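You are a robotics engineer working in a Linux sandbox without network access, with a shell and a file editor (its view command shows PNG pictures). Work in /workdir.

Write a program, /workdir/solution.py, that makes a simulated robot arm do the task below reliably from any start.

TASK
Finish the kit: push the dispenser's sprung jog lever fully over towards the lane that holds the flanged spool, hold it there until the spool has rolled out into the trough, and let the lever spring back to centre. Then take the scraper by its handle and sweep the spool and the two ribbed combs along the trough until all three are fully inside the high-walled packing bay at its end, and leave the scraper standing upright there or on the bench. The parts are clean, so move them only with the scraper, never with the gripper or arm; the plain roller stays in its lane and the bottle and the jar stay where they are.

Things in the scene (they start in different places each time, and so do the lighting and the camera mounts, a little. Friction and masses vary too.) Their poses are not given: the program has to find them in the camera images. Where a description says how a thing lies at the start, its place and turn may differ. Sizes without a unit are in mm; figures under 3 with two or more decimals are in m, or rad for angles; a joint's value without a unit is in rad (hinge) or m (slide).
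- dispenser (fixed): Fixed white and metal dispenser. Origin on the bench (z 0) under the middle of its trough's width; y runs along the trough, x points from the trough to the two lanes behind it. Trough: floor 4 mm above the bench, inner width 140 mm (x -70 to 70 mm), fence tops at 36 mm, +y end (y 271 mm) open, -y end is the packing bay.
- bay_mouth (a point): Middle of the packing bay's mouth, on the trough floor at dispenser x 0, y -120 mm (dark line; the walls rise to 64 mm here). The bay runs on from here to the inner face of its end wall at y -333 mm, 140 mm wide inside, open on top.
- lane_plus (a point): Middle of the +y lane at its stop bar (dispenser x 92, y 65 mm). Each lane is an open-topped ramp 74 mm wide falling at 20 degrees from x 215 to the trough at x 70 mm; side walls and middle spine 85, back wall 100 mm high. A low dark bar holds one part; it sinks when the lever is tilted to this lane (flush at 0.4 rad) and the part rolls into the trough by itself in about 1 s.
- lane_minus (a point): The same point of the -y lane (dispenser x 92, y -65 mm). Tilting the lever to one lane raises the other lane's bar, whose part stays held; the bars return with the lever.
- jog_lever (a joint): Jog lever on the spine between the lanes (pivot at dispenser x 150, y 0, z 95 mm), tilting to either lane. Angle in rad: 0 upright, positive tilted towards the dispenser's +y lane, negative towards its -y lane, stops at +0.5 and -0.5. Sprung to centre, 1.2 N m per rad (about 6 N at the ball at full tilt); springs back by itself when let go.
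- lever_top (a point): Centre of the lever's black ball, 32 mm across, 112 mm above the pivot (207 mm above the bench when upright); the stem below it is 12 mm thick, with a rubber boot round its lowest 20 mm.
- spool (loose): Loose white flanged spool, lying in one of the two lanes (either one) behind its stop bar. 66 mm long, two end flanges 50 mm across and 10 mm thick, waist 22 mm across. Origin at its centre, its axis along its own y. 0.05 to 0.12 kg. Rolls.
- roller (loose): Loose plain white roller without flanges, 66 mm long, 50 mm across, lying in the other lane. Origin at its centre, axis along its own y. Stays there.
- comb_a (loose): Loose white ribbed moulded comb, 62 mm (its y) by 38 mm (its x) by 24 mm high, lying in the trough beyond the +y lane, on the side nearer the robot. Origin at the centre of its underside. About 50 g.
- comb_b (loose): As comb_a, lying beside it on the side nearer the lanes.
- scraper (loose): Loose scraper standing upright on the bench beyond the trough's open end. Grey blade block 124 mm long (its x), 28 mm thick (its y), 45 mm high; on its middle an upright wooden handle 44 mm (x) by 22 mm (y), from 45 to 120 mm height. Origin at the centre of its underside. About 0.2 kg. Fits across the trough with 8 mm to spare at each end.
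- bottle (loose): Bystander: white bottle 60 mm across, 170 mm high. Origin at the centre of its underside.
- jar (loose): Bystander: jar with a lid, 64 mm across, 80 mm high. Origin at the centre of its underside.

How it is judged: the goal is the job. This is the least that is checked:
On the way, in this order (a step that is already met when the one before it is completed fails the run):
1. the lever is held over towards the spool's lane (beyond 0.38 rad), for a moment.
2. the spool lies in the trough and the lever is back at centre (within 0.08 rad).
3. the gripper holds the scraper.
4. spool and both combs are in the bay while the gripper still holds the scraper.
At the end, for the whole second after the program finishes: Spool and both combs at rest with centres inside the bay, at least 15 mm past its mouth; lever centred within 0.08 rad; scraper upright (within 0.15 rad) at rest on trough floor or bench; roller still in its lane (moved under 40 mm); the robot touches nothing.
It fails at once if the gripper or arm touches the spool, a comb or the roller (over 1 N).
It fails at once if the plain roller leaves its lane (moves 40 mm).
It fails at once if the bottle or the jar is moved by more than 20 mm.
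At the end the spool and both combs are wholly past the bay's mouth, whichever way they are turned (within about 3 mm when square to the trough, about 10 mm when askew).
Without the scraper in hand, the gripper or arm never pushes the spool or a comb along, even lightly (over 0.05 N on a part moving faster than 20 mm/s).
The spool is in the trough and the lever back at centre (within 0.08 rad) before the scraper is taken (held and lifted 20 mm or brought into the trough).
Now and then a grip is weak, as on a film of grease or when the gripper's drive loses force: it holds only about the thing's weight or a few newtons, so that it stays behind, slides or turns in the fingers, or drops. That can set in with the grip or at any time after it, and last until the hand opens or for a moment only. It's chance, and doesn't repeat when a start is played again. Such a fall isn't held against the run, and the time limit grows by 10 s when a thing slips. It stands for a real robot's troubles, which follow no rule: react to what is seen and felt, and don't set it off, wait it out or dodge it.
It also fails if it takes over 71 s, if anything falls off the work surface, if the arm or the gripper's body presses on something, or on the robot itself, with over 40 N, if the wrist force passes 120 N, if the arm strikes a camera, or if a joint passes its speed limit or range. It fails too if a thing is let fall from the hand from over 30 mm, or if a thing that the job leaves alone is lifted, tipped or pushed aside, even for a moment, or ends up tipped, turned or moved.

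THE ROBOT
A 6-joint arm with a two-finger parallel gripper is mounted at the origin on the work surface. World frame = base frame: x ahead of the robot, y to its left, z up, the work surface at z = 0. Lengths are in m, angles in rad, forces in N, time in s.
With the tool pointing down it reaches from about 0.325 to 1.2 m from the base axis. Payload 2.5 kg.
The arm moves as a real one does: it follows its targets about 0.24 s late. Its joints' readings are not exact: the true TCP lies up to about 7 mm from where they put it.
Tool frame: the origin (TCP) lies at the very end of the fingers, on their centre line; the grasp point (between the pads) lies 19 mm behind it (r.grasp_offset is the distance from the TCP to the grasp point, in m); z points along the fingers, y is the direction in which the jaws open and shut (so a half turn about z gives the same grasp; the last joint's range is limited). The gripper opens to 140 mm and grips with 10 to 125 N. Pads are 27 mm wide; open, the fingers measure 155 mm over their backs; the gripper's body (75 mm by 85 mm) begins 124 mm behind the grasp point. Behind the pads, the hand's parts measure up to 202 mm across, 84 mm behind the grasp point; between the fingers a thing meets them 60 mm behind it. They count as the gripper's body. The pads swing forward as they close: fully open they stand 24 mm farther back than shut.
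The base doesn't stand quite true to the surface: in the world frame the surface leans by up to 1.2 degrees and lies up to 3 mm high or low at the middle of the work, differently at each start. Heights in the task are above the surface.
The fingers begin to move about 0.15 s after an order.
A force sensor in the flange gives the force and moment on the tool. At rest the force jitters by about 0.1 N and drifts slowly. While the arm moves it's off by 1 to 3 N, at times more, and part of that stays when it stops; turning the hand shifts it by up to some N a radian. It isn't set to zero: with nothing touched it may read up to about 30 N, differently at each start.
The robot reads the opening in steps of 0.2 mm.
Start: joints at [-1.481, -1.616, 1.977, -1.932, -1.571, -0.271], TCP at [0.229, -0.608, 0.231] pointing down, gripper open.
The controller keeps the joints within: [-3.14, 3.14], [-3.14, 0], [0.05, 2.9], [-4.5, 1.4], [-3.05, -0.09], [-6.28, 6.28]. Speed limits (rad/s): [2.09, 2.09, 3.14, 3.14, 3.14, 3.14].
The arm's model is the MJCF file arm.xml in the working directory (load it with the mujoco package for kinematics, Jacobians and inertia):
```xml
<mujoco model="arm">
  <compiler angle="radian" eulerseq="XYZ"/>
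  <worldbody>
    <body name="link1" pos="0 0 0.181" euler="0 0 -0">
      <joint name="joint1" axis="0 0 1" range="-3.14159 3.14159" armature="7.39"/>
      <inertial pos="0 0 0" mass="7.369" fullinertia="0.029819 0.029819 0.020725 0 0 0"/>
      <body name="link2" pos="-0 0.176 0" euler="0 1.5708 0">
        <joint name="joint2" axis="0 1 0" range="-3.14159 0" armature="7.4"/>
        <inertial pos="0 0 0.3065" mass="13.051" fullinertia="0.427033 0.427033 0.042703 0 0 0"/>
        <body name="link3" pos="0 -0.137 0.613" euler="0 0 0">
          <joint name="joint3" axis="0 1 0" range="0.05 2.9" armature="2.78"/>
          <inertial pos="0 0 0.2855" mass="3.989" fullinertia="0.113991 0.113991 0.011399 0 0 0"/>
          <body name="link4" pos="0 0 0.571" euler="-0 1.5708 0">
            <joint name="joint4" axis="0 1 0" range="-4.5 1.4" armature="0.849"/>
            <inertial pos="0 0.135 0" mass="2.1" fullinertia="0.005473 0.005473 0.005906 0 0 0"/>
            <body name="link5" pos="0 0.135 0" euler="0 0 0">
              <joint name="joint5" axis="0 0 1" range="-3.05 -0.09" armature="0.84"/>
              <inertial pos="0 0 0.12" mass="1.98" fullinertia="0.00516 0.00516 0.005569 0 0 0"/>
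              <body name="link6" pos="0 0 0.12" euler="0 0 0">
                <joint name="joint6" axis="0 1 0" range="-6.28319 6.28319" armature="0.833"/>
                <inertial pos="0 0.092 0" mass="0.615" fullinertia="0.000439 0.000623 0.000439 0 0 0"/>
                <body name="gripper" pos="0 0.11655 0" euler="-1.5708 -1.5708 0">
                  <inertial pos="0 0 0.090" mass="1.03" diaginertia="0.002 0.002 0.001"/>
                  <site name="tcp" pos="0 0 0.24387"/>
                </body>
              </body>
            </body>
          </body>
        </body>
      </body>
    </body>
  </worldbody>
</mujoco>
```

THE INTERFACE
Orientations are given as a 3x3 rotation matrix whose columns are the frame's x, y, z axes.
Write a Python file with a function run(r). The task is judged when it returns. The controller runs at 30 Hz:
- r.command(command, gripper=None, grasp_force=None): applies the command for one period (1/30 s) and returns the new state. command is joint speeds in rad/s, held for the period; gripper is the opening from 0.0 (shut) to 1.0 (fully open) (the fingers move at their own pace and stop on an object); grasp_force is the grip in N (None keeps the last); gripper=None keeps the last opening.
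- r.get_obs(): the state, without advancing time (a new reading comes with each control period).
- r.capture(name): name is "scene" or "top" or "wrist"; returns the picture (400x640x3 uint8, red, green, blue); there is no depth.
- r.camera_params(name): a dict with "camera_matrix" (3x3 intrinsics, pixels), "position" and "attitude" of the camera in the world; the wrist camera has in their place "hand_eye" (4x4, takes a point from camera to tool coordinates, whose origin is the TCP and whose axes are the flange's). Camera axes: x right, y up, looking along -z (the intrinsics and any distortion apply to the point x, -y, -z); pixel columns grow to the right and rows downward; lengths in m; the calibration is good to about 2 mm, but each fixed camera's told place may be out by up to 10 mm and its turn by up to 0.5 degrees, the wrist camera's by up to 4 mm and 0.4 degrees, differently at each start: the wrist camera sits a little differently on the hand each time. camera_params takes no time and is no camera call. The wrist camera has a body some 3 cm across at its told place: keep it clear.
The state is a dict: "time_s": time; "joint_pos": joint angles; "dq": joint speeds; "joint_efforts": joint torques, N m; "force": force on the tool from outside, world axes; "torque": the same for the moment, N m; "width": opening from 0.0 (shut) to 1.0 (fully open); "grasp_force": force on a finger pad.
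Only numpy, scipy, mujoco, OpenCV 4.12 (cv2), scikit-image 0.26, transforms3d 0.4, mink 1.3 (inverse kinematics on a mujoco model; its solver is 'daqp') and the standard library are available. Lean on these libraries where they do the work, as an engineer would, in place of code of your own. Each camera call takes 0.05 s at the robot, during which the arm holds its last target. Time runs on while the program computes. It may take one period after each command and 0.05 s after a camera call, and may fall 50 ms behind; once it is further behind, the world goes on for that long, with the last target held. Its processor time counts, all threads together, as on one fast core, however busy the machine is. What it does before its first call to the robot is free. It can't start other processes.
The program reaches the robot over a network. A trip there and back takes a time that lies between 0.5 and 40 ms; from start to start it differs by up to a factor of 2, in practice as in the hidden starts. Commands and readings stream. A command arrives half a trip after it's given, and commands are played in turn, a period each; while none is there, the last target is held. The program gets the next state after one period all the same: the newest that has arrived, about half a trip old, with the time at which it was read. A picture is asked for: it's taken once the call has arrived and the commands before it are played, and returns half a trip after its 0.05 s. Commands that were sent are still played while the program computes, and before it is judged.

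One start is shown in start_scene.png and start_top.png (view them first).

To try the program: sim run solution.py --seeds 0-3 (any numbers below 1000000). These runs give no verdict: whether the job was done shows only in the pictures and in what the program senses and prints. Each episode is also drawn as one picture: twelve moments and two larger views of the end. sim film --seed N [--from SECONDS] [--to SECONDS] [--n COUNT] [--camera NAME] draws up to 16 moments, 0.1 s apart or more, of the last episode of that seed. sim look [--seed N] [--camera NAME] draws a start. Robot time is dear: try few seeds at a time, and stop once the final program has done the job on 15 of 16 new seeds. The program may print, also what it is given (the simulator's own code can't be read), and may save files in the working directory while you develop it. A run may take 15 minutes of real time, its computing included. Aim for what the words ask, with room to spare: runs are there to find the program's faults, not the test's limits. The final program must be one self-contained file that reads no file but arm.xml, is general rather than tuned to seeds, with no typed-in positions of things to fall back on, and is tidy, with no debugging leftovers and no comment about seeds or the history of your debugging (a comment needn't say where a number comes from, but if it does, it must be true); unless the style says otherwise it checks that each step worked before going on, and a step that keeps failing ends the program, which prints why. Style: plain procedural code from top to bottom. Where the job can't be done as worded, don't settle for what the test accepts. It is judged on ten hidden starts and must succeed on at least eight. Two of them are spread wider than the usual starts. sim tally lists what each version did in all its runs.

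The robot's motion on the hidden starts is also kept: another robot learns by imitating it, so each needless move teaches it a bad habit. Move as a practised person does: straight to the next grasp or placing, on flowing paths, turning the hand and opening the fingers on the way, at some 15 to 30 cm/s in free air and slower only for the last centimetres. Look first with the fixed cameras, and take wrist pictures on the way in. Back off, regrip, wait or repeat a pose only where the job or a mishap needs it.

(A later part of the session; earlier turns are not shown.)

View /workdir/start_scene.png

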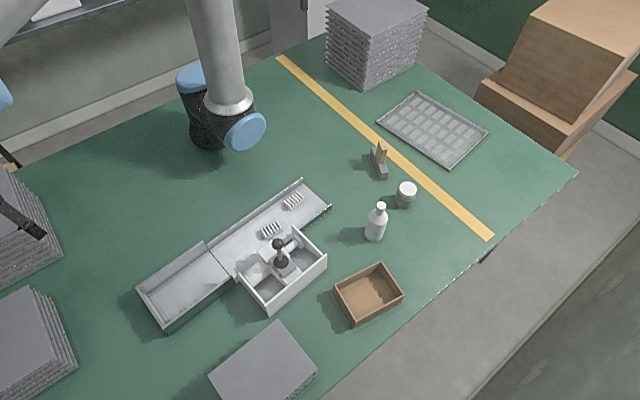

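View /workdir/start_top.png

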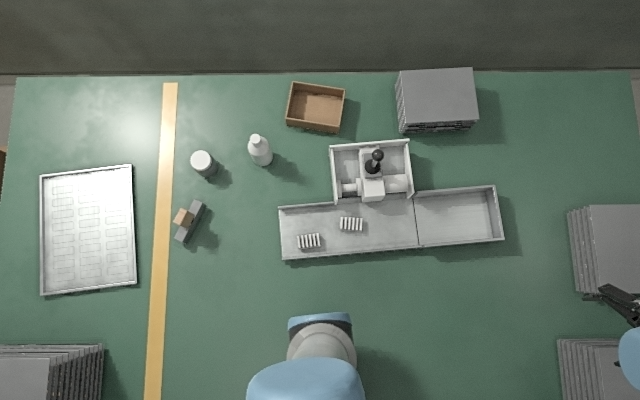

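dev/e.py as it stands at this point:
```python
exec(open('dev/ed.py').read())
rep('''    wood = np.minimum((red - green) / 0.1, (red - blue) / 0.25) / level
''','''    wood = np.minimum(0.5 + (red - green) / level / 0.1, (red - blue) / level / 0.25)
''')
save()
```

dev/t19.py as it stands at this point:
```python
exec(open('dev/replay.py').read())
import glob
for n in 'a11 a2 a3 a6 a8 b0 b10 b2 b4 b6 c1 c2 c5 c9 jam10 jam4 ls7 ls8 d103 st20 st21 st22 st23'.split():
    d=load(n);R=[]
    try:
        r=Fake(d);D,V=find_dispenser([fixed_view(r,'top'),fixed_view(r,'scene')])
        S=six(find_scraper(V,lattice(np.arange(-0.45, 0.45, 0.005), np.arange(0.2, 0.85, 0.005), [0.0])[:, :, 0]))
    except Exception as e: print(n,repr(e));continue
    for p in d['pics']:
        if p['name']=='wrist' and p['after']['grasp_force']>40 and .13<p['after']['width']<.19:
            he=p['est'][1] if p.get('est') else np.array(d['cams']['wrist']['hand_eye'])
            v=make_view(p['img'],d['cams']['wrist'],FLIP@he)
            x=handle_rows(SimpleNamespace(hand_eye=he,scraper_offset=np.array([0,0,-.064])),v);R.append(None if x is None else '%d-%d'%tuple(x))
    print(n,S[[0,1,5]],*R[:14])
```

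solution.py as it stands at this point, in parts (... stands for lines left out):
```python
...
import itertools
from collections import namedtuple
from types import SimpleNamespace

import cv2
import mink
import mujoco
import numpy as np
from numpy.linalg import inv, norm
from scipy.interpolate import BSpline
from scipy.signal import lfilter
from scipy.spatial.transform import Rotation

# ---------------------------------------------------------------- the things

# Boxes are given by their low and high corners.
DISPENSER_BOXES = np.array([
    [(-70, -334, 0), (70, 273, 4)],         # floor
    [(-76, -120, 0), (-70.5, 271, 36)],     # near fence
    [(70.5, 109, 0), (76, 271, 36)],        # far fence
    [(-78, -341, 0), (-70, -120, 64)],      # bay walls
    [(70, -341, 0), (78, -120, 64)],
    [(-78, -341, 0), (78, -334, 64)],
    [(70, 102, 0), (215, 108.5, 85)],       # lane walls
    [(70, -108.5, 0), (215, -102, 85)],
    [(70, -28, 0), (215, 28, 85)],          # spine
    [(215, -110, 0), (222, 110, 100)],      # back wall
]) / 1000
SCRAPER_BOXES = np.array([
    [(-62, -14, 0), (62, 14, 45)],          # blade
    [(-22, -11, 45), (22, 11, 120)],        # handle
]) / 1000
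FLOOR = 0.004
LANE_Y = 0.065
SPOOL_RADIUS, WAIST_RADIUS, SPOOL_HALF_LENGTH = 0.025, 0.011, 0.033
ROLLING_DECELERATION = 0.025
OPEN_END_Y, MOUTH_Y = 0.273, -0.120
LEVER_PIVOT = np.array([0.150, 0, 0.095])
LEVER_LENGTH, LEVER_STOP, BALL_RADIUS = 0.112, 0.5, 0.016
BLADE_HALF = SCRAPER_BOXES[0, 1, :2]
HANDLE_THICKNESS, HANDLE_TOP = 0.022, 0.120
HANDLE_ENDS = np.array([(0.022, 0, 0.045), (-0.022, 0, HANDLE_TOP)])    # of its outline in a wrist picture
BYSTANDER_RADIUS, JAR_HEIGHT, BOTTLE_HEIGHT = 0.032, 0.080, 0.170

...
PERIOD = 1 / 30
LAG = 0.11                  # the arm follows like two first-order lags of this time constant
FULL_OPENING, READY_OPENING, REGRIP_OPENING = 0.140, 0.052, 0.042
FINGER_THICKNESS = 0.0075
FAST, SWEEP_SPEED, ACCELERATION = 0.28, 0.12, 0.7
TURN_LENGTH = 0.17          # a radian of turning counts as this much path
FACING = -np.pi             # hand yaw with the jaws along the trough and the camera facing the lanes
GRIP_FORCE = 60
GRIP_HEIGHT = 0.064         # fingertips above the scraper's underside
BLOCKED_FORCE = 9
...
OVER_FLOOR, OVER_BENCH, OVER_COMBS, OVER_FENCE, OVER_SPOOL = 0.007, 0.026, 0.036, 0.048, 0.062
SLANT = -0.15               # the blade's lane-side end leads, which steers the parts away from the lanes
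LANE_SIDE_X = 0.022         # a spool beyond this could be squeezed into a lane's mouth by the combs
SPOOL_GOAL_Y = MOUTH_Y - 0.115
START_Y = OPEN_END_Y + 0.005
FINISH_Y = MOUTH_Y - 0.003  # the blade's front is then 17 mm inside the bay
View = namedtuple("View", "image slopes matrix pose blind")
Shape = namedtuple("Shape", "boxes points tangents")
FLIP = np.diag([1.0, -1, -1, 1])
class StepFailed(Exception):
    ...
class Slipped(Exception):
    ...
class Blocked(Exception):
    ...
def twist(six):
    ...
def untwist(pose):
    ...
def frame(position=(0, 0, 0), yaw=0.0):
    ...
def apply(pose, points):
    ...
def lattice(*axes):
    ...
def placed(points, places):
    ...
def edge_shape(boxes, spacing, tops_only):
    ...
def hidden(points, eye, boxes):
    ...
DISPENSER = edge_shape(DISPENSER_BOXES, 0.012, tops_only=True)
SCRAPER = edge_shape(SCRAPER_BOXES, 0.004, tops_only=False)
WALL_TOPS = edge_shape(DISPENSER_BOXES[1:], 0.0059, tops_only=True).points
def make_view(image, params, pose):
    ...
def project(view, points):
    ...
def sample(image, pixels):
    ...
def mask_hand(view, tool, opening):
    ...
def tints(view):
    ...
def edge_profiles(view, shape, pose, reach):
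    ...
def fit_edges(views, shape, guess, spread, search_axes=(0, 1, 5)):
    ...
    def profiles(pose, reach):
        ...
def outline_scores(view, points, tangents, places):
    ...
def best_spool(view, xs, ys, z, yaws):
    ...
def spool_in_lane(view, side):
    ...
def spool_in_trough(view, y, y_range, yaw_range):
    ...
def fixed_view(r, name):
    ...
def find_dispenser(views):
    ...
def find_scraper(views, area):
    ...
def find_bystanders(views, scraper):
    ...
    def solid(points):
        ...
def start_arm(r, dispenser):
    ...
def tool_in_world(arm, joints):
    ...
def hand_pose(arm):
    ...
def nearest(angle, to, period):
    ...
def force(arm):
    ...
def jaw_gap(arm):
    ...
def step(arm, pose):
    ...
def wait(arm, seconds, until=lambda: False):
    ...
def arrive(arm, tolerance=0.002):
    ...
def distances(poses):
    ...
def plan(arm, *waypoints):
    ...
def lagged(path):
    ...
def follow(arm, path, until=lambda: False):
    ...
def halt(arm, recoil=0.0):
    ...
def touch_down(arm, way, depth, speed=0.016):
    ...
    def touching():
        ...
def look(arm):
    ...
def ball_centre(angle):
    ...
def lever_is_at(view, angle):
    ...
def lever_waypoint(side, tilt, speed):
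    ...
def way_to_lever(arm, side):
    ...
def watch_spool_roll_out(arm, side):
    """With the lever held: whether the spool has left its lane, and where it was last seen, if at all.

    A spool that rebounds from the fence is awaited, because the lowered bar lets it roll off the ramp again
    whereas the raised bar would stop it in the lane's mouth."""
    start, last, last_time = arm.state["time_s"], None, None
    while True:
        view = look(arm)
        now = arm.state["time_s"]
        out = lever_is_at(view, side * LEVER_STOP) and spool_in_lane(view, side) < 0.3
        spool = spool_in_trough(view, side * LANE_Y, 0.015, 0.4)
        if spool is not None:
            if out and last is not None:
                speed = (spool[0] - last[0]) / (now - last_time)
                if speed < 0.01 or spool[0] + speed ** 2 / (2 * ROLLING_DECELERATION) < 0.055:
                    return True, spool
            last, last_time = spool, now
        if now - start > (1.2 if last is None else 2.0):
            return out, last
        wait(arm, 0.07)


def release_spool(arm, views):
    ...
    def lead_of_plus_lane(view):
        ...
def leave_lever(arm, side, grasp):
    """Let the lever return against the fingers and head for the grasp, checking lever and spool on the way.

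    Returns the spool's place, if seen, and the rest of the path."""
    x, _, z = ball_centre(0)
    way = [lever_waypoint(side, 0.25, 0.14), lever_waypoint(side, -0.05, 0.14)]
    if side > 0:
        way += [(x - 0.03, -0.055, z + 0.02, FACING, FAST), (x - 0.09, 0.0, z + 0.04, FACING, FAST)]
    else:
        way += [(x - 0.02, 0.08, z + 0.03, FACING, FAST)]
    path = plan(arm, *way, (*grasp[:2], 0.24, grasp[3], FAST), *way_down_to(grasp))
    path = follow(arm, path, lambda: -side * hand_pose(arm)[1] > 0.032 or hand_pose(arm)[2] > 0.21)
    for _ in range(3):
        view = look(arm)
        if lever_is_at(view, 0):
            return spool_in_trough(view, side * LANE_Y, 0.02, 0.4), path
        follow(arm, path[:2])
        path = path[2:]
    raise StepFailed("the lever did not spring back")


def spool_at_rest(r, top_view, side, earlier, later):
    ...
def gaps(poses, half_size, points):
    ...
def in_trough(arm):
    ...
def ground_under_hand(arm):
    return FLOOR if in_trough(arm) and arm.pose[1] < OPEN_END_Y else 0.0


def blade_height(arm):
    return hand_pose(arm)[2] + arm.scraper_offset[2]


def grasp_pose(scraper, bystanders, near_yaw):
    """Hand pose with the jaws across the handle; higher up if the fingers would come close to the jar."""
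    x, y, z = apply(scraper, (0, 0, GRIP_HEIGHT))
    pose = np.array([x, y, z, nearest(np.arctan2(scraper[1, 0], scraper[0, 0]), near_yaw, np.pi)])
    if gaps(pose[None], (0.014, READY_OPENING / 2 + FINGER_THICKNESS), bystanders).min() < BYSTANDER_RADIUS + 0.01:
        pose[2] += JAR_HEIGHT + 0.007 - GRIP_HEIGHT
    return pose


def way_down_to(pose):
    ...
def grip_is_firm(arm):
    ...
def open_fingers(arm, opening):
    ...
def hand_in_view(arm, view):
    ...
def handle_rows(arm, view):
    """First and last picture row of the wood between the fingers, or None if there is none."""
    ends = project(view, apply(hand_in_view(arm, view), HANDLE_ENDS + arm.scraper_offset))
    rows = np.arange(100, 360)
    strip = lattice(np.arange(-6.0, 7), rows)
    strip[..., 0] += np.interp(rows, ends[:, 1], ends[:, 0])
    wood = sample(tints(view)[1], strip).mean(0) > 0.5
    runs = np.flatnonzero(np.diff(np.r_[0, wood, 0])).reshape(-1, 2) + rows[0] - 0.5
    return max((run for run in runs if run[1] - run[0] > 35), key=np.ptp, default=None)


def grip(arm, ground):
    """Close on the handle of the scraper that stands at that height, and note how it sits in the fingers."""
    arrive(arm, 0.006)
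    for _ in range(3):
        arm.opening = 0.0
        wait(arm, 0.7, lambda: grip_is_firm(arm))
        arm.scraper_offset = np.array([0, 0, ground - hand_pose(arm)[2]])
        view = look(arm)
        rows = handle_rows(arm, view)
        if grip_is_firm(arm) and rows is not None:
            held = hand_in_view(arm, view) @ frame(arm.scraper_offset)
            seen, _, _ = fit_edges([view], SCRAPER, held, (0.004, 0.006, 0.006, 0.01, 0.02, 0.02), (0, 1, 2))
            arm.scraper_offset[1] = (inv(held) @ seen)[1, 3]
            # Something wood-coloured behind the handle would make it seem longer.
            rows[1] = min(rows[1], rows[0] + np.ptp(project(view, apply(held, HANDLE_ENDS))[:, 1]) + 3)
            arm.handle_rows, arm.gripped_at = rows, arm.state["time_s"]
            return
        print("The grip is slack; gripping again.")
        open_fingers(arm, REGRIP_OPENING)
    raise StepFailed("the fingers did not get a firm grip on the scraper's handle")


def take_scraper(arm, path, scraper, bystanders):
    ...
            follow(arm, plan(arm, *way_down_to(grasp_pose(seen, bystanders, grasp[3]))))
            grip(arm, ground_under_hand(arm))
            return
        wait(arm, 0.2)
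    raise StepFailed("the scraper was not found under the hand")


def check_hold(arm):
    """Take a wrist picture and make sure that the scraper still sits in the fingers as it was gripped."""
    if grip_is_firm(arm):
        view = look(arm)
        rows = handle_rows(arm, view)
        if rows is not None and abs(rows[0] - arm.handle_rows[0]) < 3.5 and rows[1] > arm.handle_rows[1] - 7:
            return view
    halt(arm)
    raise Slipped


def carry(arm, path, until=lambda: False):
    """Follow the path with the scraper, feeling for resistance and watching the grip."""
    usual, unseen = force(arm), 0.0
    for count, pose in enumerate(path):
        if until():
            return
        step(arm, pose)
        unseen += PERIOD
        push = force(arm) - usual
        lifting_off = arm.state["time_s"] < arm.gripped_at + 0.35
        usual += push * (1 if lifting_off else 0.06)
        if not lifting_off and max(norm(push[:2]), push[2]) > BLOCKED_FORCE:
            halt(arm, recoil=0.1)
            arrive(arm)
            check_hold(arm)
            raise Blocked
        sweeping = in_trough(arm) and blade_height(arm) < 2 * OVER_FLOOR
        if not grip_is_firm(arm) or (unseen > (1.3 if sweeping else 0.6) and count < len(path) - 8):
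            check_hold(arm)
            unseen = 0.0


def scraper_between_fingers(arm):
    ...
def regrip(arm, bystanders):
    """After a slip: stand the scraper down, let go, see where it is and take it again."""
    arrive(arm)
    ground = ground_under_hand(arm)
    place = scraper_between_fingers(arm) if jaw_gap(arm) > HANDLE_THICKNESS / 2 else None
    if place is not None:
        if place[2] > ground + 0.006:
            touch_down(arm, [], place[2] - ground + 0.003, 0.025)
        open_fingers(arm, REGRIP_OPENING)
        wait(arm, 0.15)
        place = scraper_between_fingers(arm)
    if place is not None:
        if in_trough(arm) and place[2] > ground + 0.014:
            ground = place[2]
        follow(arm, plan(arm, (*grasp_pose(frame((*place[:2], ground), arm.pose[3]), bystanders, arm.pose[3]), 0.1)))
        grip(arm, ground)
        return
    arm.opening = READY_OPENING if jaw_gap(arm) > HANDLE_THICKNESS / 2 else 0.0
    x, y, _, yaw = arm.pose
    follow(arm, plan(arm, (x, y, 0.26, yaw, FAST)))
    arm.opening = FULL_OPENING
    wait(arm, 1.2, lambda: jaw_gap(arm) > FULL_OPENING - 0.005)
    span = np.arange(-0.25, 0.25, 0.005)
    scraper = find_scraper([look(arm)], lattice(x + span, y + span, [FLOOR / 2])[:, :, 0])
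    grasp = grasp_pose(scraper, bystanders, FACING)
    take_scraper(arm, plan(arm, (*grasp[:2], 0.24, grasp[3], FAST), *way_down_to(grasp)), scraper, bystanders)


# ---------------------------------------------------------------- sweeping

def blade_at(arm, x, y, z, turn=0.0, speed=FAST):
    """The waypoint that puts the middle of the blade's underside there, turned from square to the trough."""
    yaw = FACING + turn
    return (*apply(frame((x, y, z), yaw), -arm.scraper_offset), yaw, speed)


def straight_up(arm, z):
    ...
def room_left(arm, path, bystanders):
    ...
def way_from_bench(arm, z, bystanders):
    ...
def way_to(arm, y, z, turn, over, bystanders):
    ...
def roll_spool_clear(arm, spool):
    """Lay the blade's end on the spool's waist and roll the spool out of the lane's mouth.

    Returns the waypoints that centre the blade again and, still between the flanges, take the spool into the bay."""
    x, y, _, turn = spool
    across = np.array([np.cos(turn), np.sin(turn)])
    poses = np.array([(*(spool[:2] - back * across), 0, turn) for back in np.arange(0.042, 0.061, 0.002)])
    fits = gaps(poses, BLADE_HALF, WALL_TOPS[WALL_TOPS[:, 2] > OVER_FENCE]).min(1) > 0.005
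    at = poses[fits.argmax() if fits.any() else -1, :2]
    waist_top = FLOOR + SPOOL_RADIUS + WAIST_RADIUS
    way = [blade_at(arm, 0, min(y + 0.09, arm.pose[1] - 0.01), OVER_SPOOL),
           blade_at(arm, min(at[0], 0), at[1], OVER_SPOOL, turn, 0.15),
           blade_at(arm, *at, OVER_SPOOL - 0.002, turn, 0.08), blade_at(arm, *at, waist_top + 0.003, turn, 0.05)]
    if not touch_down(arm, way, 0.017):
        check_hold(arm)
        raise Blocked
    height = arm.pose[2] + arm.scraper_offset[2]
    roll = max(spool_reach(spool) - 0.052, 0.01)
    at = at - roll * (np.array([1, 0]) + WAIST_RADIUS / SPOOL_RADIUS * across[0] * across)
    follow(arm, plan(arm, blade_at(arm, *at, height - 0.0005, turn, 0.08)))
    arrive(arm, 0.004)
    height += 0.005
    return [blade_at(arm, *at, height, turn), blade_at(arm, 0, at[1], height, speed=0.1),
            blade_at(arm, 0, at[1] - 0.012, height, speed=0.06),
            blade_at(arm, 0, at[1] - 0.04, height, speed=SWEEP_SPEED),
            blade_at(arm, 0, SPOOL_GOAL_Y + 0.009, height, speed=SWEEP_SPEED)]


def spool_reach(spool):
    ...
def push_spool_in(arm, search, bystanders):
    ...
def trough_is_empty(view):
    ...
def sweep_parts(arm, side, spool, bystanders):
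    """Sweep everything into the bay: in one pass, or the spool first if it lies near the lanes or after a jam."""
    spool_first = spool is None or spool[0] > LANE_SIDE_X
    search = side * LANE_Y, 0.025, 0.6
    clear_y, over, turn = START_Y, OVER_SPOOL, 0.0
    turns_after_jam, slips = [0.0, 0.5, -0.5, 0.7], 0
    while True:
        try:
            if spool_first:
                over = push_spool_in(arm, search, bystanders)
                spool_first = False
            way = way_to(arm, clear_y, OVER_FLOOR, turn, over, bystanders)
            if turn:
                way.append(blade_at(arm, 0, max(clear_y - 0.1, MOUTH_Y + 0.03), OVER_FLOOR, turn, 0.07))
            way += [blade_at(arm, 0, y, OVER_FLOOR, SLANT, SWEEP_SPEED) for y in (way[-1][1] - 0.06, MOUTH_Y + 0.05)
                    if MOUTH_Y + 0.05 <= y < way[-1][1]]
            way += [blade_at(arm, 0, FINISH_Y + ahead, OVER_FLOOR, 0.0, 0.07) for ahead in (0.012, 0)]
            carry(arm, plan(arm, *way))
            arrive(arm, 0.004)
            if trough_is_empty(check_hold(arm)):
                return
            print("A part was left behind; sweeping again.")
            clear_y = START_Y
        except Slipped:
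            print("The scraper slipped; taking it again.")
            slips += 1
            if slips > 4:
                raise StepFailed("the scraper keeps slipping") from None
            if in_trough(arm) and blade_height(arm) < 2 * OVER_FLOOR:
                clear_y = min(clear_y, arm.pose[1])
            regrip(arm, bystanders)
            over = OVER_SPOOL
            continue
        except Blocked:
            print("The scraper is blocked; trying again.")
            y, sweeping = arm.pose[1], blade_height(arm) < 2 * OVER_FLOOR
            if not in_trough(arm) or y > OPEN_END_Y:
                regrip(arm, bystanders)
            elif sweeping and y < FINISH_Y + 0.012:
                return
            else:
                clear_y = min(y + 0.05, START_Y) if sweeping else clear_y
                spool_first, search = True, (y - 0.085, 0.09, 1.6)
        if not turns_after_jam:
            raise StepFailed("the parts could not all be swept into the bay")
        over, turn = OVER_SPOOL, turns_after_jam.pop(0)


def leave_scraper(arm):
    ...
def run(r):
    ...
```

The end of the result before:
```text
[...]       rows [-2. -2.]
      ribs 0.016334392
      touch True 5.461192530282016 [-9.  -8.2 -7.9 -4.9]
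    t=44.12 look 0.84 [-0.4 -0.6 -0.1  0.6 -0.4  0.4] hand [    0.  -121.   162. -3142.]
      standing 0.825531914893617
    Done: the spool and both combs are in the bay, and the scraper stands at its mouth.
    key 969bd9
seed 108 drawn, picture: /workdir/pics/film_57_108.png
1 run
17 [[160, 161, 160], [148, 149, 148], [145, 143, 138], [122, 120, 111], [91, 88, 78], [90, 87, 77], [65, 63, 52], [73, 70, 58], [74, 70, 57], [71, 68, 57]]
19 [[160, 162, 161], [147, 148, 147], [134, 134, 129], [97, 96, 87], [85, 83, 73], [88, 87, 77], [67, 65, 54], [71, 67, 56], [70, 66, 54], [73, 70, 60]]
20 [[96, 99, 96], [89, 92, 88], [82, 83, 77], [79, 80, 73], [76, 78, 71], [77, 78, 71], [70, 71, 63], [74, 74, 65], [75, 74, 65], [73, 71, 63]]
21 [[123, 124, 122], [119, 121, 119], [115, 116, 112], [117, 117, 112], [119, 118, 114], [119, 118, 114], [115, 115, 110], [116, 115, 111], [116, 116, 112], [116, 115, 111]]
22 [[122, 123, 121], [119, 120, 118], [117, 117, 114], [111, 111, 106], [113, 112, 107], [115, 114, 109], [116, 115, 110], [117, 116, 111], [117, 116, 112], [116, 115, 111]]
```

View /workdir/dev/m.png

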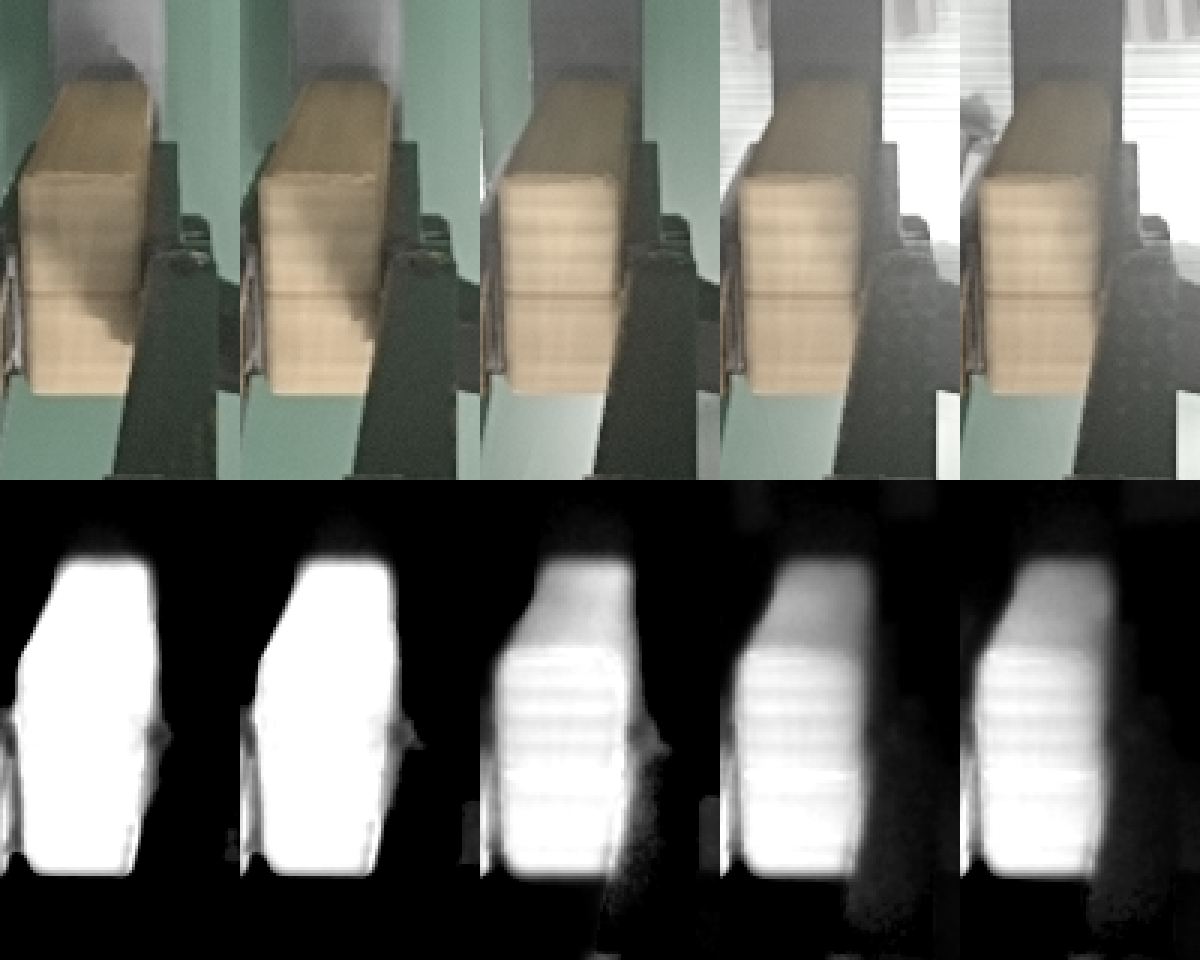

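```bash
cd /workdir; export OMP_NUM_THREADS=1; cp dev/main.py dev/main_v2.py; cat > dev/e.py <<'EOF'
exec(open('dev/ed.py').read())
cut("    wood = sample(tints(view)[1], strip).mean(0) > 0.5","def grip(arm",'''    wood = sample(tints(view)[1], strip).mean(0)
    runs = np.flatnonzero(np.diff(np.r_[0, wood > 0.5, 0])).reshape(-1, 2)
    first, last = max(runs, key=np.ptp, default=(0, 0))
    if last - first < 35:
        return None
    # Shade or glare can make the handle's front too pale to count, but its colour still sets in with a step.
    steps, _ = find_peaks(np.convolve(wood, np.repeat([1, -1], 4) / 4, "same"), height=0.17, distance=8)
    first = min(steps[(steps > first - 32) & (steps < first + 5)], default=first)
    return rows[0] - 0.5 + np.array([first, last])


''')
rep("from scipy.signal import lfilter","from scipy.signal import find_peaks, lfilter")
save()
EOF
python dev/e.py; sed -i "s/d103 st20 st21 st22 st23/d103 d108/; s/R\[:14\]/R/" dev/t19.py; python dev/t19.py
cat > dev/t20.py <<'EOF'
exec(open('dev/replay.py').read())
for n in 'b0 b2 c1 c9 jam10 ls7 ls8 d103 d108'.split():
    d=load(n);R=[]
    for p in d['pics']:
        if p['name']=='wrist' and p['after']['grasp_force']>40 and .13<p['after']['width']<.19:
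            he=p['est'][1] if p.get('est') else np.array(d['cams']['wrist']['hand_eye'])
            v=make_view(p['img'],d['cams']['wrist'],FLIP@he);mask_hand(v,FLIP,.022);t=time.time()
            fits=[fit_edges([v],SCRAPER,twist([0,0,.019,0,tilt,0])@frame((0,0,-.083)),(0.008, 0.004, 0.008, 0.01, 0.06, 0.02),(0,2,4)) for tilt in np.arange(-.4,.41,.1)]
            T,a,_=max(fits,key=lambda f:f[1]);u=untwist(T)
            R.append(f"{p['after']['time_s']:.1f}:({u[0]*1e3:.0f},{u[2]*1e3:.0f},{u[4]:.2f}){a:.2f}/{fits[4][1]:.2f}")
    print(n,round(time.time()-t,3),*(R if n=='d108' else R[:9]))
    F=np.array([o['force'] for _,_,o,_ in d['log']]);T=np.array([o['time_s'] for _,_,o,_ in d['log']]);L=norm(F-F[0],axis=1)
    print('   load',*[int(L[(T>=s)&(T<s+1)].max(initial=0)) for s in range(int(T[-1]))])
EOF
python dev/t20.py
```

```text
a11 [-129.8  325.4   31.1] 204-307
a2 [-220.3  563.8  174.3] 196-303
a3 [-22.7 606.1 127.5]
a6 [-143.4  399.5  137.6] 197-304
a8 [ -7.1 454.6  43.6] 197-301
b0 [-107.7  458.8   47.9] 196-297 195-296 196-296 196-296 196-296 196-297 196-296 196-297 196-297 196-296 195-297 195-297 196-297
b10 [ 70.4 505.7  88.9] 196-297 196-297 196-297 196-297 195-297 195-298 195-297 196-297 196-297 196-297 196-298 195-298 195-298
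b2 [-220.3  563.8  174.3] 197-304 198-304 198-304 197-304 197-304 197-305 198-304 197-305 197-305 197-304 197-305 197-305 198-304 197-305 197-305 197-304 197-305 197-305
b4 [-107.   346.4  171.7] 197-301 197-301 197-301 197-302 197-301 197-302 197-301 197-301 197-301 197-301 197-301 197-301 197-302
b6 [-143.4  399.5  137.6] 197-305 196-305 197-307 197-306
c1 [ 36.6 406.7 154.6] 195-300 195-301 195-300 195-299 195-300
c2 [-220.3  563.8  174.3] 194-301 195-301 195-301 196-301 195-301 195-302
c5 [  3.5 387.9 124.1] 195-298 195-297 196-297 196-297 196-297 196-299
c9 [ 69.8 441.5  52.6] 194-320 194-295 194-295 194-295 194-295
jam10 [ 70.4 505.7  88.9] 189-280 190-280 190-279 190-279 190-279 190-279 189-276 198-301 199-301 199-302 199-301 199-302 199-302 199-302 199-302 199-302 199-302 200-302 200-302 199-303 199-303
jam4 [-107.   346.3   -8.1] 195-299 195-299 196-299 196-299 196-299 196-300 196-300 196-299 196-299 196-299 196-300 196-299 195-299 196-300 196-300
ls7 [-153.7  411.8    4.6] 195-297 197-301 197-302 197-301 197-302 197-301 197-303 197-302 198-301 197-303 197-301 198-301 197-303 197-302 197-303
ls8 [ -7.1 454.6  43.6] 197-302 198-301 198-301 198-299 198-300 198-300
d103 [-159.5  348.    81. ] 197-299 198-299 198-298 198-297 198-298 197-299 197-300 197-301 197-300
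d108 [-143.4  432.1  139.5] 196-301 196-301 196-301 196-301 196-301 194-306 194-306 194-306 193-306 194-306 194-307 194-307 194-308 194-306 193-306 193-306 196-308 196-309 197-308 197-308 197-308 197-308 197-308 198-308 199-308 199-308 199-301 199-302 199-302 198-298
b0 0.099 10.4:(1,-62,0.02)0.91/0.91 11.1:(3,-67,-0.01)0.88/0.87 11.8:(2,-64,0.01)0.87/0.87 12.1:(2,-64,0.01)0.82/0.82 15.8:(-1,-66,0.04)0.83/0.71 16.5:(2,-65,-0.00)0.90/0.90 18.1:(0,-63,0.05)0.89/0.85 18.7:(-1,-66,0.03)0.84/0.83 19.4:(-10,-63,0.22)0.73/0.71
   load 3 9 11 13 11 22 12 12 9 13 12 13 12 12 11 11 12 12 13 12 12 12 12 11 11 12
b2 0.061 13.7:(1,-60,-0.02)0.92/0.92 14.3:(0,-60,-0.02)0.89/0.89 15.0:(-2,-55,0.03)0.91/0.82 15.7:(-0,-65,-0.02)0.68/0.68 15.9:(-2,-60,0.00)0.72/0.72 18.3:(-12,-63,0.22)0.70/0.69 19.0:(0,-63,-0.03)0.75/0.75 19.8:(-21,-59,0.29)0.77/0.77 22.3:(-6,-61,0.09)0.72/0.70
   load 0 0 0 3 4 5 4 24 25 4 4 5 7 11 5 5 5 4 5 5 5 4 5 5 6 4 5 5 4 4 5 5 5 5
c1 0.071 13.5:(2,-63,-0.01)0.92/0.92 14.2:(2,-63,-0.01)0.87/0.87 15.6:(-24,-60,0.31)0.66/0.66 17.0:(2,-65,-0.02)0.73/0.73 18.5:(-24,-57,0.30)0.65/0.60
   load 0 0 1 6 6 7 8 10 29 10 8 9 9 13 8 8 8 8 7 23
c9 0.065 12.0:(1,-70,-0.02)0.76/0.74 12.8:(2,-72,-0.04)0.79/0.73 14.1:(-20,-59,0.18)0.65/0.54 15.5:(-7,-68,0.07)0.70/0.56 17.2:(1,-68,-0.01)0.78/0.78
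   load 0 0 1 4 4 5 8 23 5 7 4 13 7 7 6 6 6 26
jam10 0.082 9.3:(-3,-71,0.08)0.77/0.76 10.0:(-2,-74,0.05)0.73/0.73 10.7:(-1,-70,0.03)0.75/0.75 12.1:(-21,-64,0.33)0.71/0.53 13.5:(-21,-64,0.33)0.76/0.66 14.3:(-20,-63,0.32)0.67/0.55 15.2:(-29,-58,0.29)0.63/0.49 17.4:(-7,-66,0.10)0.46/0.38 18.1:(-4,-62,0.04)0.53/0.40
   load 1 2 4 5 7 34 4 3 3 9 5 4 5 37 5 4 16 11 5 4 62 4 4 4 28 8 4 4 5 4 4 5 19
ls7 0.084 12.3:(0,-65,0.00)0.89/0.89 14.4:(-4,-59,0.06)0.52/0.47 15.2:(-2,-63,0.01)0.50/0.50 15.8:(-3,-58,0.05)0.53/0.52 16.5:(-2,-57,0.06)0.66/0.61 17.0:(-2,-57,0.04)0.67/0.67 17.7:(-2,-63,0.01)0.87/0.87 18.5:(-10,-66,0.19)0.64/0.57 19.9:(-4,-60,0.05)0.54/0.53
   load 0 4 5 6 6 28 16 7 7 5 6 5 15 15 10 6 6 5 5 6 6 6 5 5 5 5 28
ls8 0.082 10.8:(1,-65,-0.03)0.89/0.89 11.5:(1,-63,-0.00)0.84/0.84 12.9:(-1,-58,0.05)0.89/0.76 14.9:(1,-59,-0.01)0.93/0.93 16.3:(2,-62,-0.02)0.89/0.89 17.6:(-1,-59,0.06)0.87/0.74
   load 0 3 6 9 9 14 9 9 9 8 10 9 10 12 11 11 11 10 31
d103 0.075 9.8:(-1,-65,0.01)0.83/0.83 10.5:(-1,-66,0.01)0.85/0.85 11.1:(-3,-63,0.04)0.92/0.87 13.2:(-3,-65,0.04)0.93/0.85 13.9:(-2,-68,0.01)0.89/0.89 14.6:(-1,-69,-0.01)0.95/0.95 15.9:(0,-64,-0.02)0.83/0.83 17.3:(-0,-68,-0.01)0.81/0.81 18.6:(8,-62,-0.14)0.82/0.77
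   load 2 4 5 4 7 20 5 5 3 11 4 3 3 15 5 5 5 5 5 26
d108 0.069 12.2:(-1,-56,0.04)0.92/0.83 13.0:(-1,-56,0.04)0.89/0.88 13.7:(1,-62,-0.01)0.88/0.88 14.4:(1,-61,-0.00)0.81/0.81 15.0:(1,-60,0.00)0.81/0.81 16.9:(13,-67,-0.23)0.78/0.65 17.4:(12,-66,-0.22)0.77/0.71 20.2:(13,-67,-0.23)0.88/0.78 20.9:(17,-68,-0.31)0.89/0.77 22.0:(14,-67,-0.24)0.84/0.78 22.7:(13,-67,-0.24)0.78/0.71 23.2:(16,-70,-0.29)0.89/0.77 24.0:(13,-68,-0.24)0.89/0.73 24.7:(13,-66,-0.23)0.89/0.77 25.9:(9,-63,-0.12)0.79/0.78 26.1:(9,-62,-0.12)0.84/0.81 27.7:(11,-69,-0.23)0.81/0.78 28.4:(12,-69,-0.24)0.85/0.70 29.1:(11,-69,-0.23)0.81/0.70 29.6:(17,-73,-0.33)0.75/0.63 30.4:(15,-72,-0.30)0.85/0.59 31.4:(-3,-65,0.00)0.65/0.65 31.5:(16,-68,-0.30)0.63/0.63 33.0:(11,-68,-0.21)0.73/0.59 34.0:(11,-68,-0.21)0.70/0.58 34.1:(10,-68,-0.22)0.73/0.64 35.9:(4,-68,-0.04)0.75/0.70 37.2:(9,-64,-0.11)0.72/0.70 37.7:(1,-63,-0.01)0.79/0.79 38.6:(1,-67,0.01)0.82/0.82
   load 0 2 3 5 4 4 30 5 5 4 4 4 14 6 8 32 3 4 6 4 4 18 7 4 5 38 35 6 7 5 29 24 12 36 24 9 8 4 14 4 4 4 4 4
```

```bash
cd /workdir; export OMP_NUM_THREADS=1; cat > dev/e.py <<'EOF'
exec(open('dev/ed.py').read())
rep("np.r_[0, wood > 0.5, 0]","np.r_[0, wood > max(wood.max() / 2, 0.3), 0]")
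rep('''OPEN_END_Y, MOUTH_Y = 0.273, -0.120
''','''OPEN_END_Y, LANES_END_Y, MOUTH_Y = 0.273, 0.102, -0.120
''')
rep('''def grasp_pose(''','''def sweeping(arm):
    return in_trough(arm) and blade_height(arm) < 2 * OVER_FLOOR


def grasp_pose(''')
cut("def check_hold(arm):","        view = look(arm)",'''def check_hold(arm):
    """Take a wrist picture and make sure that the scraper still sits firmly in the fingers as it was gripped.

    It cannot be stood down on the combs, so a slack grip that has not let it move counts only once past them."""
    over_combs = in_trough(arm) and not sweeping(arm) and LANES_END_Y - BLADE_HALF[1] < hand_pose(arm)[1] < OPEN_END_Y
    if grip_is_firm(arm) or over_combs:
''')
cut("        sweeping = in_trough(arm) and","            check_hold(arm)\n            unseen",'''        due = unseen > (1.3 if sweeping(arm) else 0.6) and count < len(path) - 8
        if due or (unseen > 0.15 and not grip_is_firm(arm)):
''')
rep('''    """After a slip: stand the scraper down, let go, see where it is and take it again."""
''','''    """After a slip: stand the scraper down, let go, see where it is and take it again.

    Returns whether it may now sit crooked in the fingers because it stood on a part."""
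''')
rep('''    ground = ground_under_hand(arm)
    place =''','''    ground, over_parts = ground_under_hand(arm), in_trough(arm) and not sweeping(arm)
    place =''')
rep("touch_down(arm, [], place[2] - ground + 0.003, 0.025)","touch_down(arm, [], blade_height(arm) - ground + 0.005, 0.022)")
rep('''        if in_trough(arm) and place[2] > ground + 0.014:
            ground = place[2]
''','''        raised = over_parts and place[2] > ground + 0.014
        leaning = over_parts and abs(place[0]) > 0.009
        if raised:
            ground = place[2]
''')
rep('''        grip(arm, ground)
        return
''','''        grip(arm, ground)
        return raised or leaning
''')
rep('''*way_down_to(grasp)), scraper, bystanders)

''','''*way_down_to(grasp)), scraper, bystanders)
    return False


def reseat(arm, clear_y, bystanders):
    """Lift the crooked scraper straight back along the trough to clear floor, and regrip it there."""
    x, y, z, yaw = arm.pose
    way = [(x, y, z + 0.036, yaw, FAST), (x, y, z + 0.04, yaw, FAST), (x, max(clear_y, y), z + 0.041, yaw, FAST)]
    carry(arm, plan(arm, *way))
    regrip(arm, bystanders)

''')
cut('''    way = [blade_at(arm, 0, min(y + 0.09''',"        check_hold(arm)\n        raise Blocked",'''    above = blade_at(arm, *at, waist_top + 0.003, turn, 0.05)
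    path = plan(arm, blade_at(arm, 0, min(y + 0.09, arm.pose[1] - 0.01), OVER_SPOOL),
                blade_at(arm, min(at[0], 0), at[1], OVER_SPOOL, turn, 0.15),
                blade_at(arm, *at, OVER_SPOOL - 0.002, turn, 0.08), above)
    carry(arm, path, lambda: norm(arm.pose[:3] - above[:3]) < 0.008)
    if not touch_down(arm, [above], 0.017):
''')
rep('''    height = arm.pose[2] + arm.scraper_offset[2]
''','''    height, pressing = arm.pose[2] + arm.scraper_offset[2], force(arm)
''')
rep('''    follow(arm, plan(arm, blade_at(arm, *at, height - 0.0005, turn, 0.08)))
''','''    path = plan(arm, blade_at(arm, *at, height - 0.0005, turn, 0.08))
    if len(follow(arm, path, lambda: norm(force(arm) - pressing) > 3 * BLOCKED_FORCE)):
        halt(arm, recoil=0.05)
        raise Blocked
''')
rep('''    turns_after_jam, slips = [0.0, 0.5, -0.5, 0.7], 0
    while True:
        try:
''','''    turns_after_jam, slips, crooked = [0.0, 0.5, -0.5, 0.7], 0, False
    while True:
        try:
            if crooked:
                reseat(arm, clear_y, bystanders)
                crooked = False
''')
rep('''            if in_trough(arm) and blade_height(arm) < 2 * OVER_FLOOR:
                clear_y = min(clear_y, arm.pose[1])
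            regrip(arm, bystanders)
''','''            if sweeping(arm):
                clear_y = min(clear_y, arm.pose[1])
            crooked = regrip(arm, bystanders)
''')
rep('''            y, sweeping = arm.pose[1], blade_height(arm) < 2 * OVER_FLOOR
''','''            y = arm.pose[1]
''')
rep("elif sweeping and y","elif sweeping(arm) and y")
rep("if sweeping else clear_y","if sweeping(arm) else clear_y")
rep('''turns_after_jam.pop(0)
''','''turns_after_jam.pop(0)
        if clear_y == START_Y:
            turn = 0.0
''')
save()
EOF
python dev/e.py; cat dev/jam.py dev/loose.py dev/f.py; sed -n '/^def sweep_parts/,/^def leave_scraper/p' dev/main.py
```

```text
LANE_SIDE_X=1
def watch_spool_roll_out(arm,side): look(arm);return True,None
class _Loose:
    """test only: ease the jaws off the handle; mode 'hide' also hides that from the finger readings"""
    def __init__(s,r,when,dur,hide): s.__dict__.update(r=r,when=when,dur=dur,hide=hide,t0=None,over=False,on=False,o=None)
    def __setattr__(s,k,v):
        s.__dict__[k]=v
        if k=='arm': s.r.arm=v
    def fix(s,o):
        if s.hide and s.t0 is not None and not s.over and o['time_s']<s.t0+s.dur+.5: o=dict(o,grasp_force=58.,width=.0213/.14 if o['width']>.12 else o['width'])
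        return o
    def command(s,c,gripper=None,grasp_force=None):
        t=s.arm.state['time_s']
        if s.t0 is None and s.arm.gripped_at and t>s.arm.gripped_at+s.when: s.t0=t;print('  LOOSE',t)
        if s.t0 is not None:
            s.over|=gripper>0
            if not s.over and t<s.t0+s.dur: gripper=.0235/.14
        return s.fix(s.r.command(c,gripper=gripper,grasp_force=grasp_force))
    def get_obs(s): return s.fix(s.r.get_obs())
    def camera_params(s,n): return s.r.camera_params(n)
    def capture(s,n): return s.r.capture(n)
_r0=run
def run(r): _r0(_Loose(r,*FAULT))
FAULT=(0.5,99,True)
def sweep_parts(arm, side, spool, bystanders):
    """Sweep everything into the bay: in one pass, or the spool first if it lies near the lanes or after a jam."""
    spool_first = spool is None or spool[0] > LANE_SIDE_X
    search = side * LANE_Y, 0.025, 0.6
    clear_y, over, turn = START_Y, OVER_SPOOL, 0.0
    turns_after_jam, slips, crooked = [0.0, 0.5, -0.5, 0.7], 0, False
    while True:
        try:
            if crooked:
                reseat(arm, clear_y, bystanders)
                crooked = False
            if spool_first:
                over = push_spool_in(arm, search, bystanders)
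                spool_first = False
            way = way_to(arm, clear_y, OVER_FLOOR, turn, over, bystanders)
            if turn:
                way.append(blade_at(arm, 0, max(clear_y - 0.1, MOUTH_Y + 0.03), OVER_FLOOR, turn, 0.07))
            way += [blade_at(arm, 0, y, OVER_FLOOR, SLANT, SWEEP_SPEED) for y in (way[-1][1] - 0.06, MOUTH_Y + 0.05)
                    if MOUTH_Y + 0.05 <= y < way[-1][1]]
            way += [blade_at(arm, 0, FINISH_Y + ahead, OVER_FLOOR, 0.0, 0.07) for ahead in (0.012, 0)]
            carry(arm, plan(arm, *way))
            arrive(arm, 0.004)
            if trough_is_empty(check_hold(arm)):
                return
            print("A part was left behind; sweeping again.")
            clear_y = START_Y
        except Slipped:
            print("The scraper slipped; taking it again.")
            slips += 1
            if slips > 4:
                raise StepFailed("the scraper keeps slipping") from None
            if sweeping(arm):
                clear_y = min(clear_y, arm.pose[1])
            crooked = regrip(arm, bystanders)
            over = OVER_SPOOL
            continue
        except Blocked:
            print("The scraper is blocked; trying again.")
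            y = arm.pose[1]
            if not in_trough(arm) or y > OPEN_END_Y:
                regrip(arm, bystanders)
            elif sweeping(arm) and y < FINISH_Y + 0.012:
                return
            else:
                clear_y = min(y + 0.05, START_Y) if sweeping(arm) else clear_y
                spool_first, search = True, (y - 0.085, 0.09, 1.6)
        if not turns_after_jam:
            raise StepFailed("the parts could not all be swept into the bay")
        over, turn = OVER_SPOOL, turns_after_jam.pop(0)
        if clear_y == START_Y:
            turn = 0.0


def leave_scraper(arm):
```

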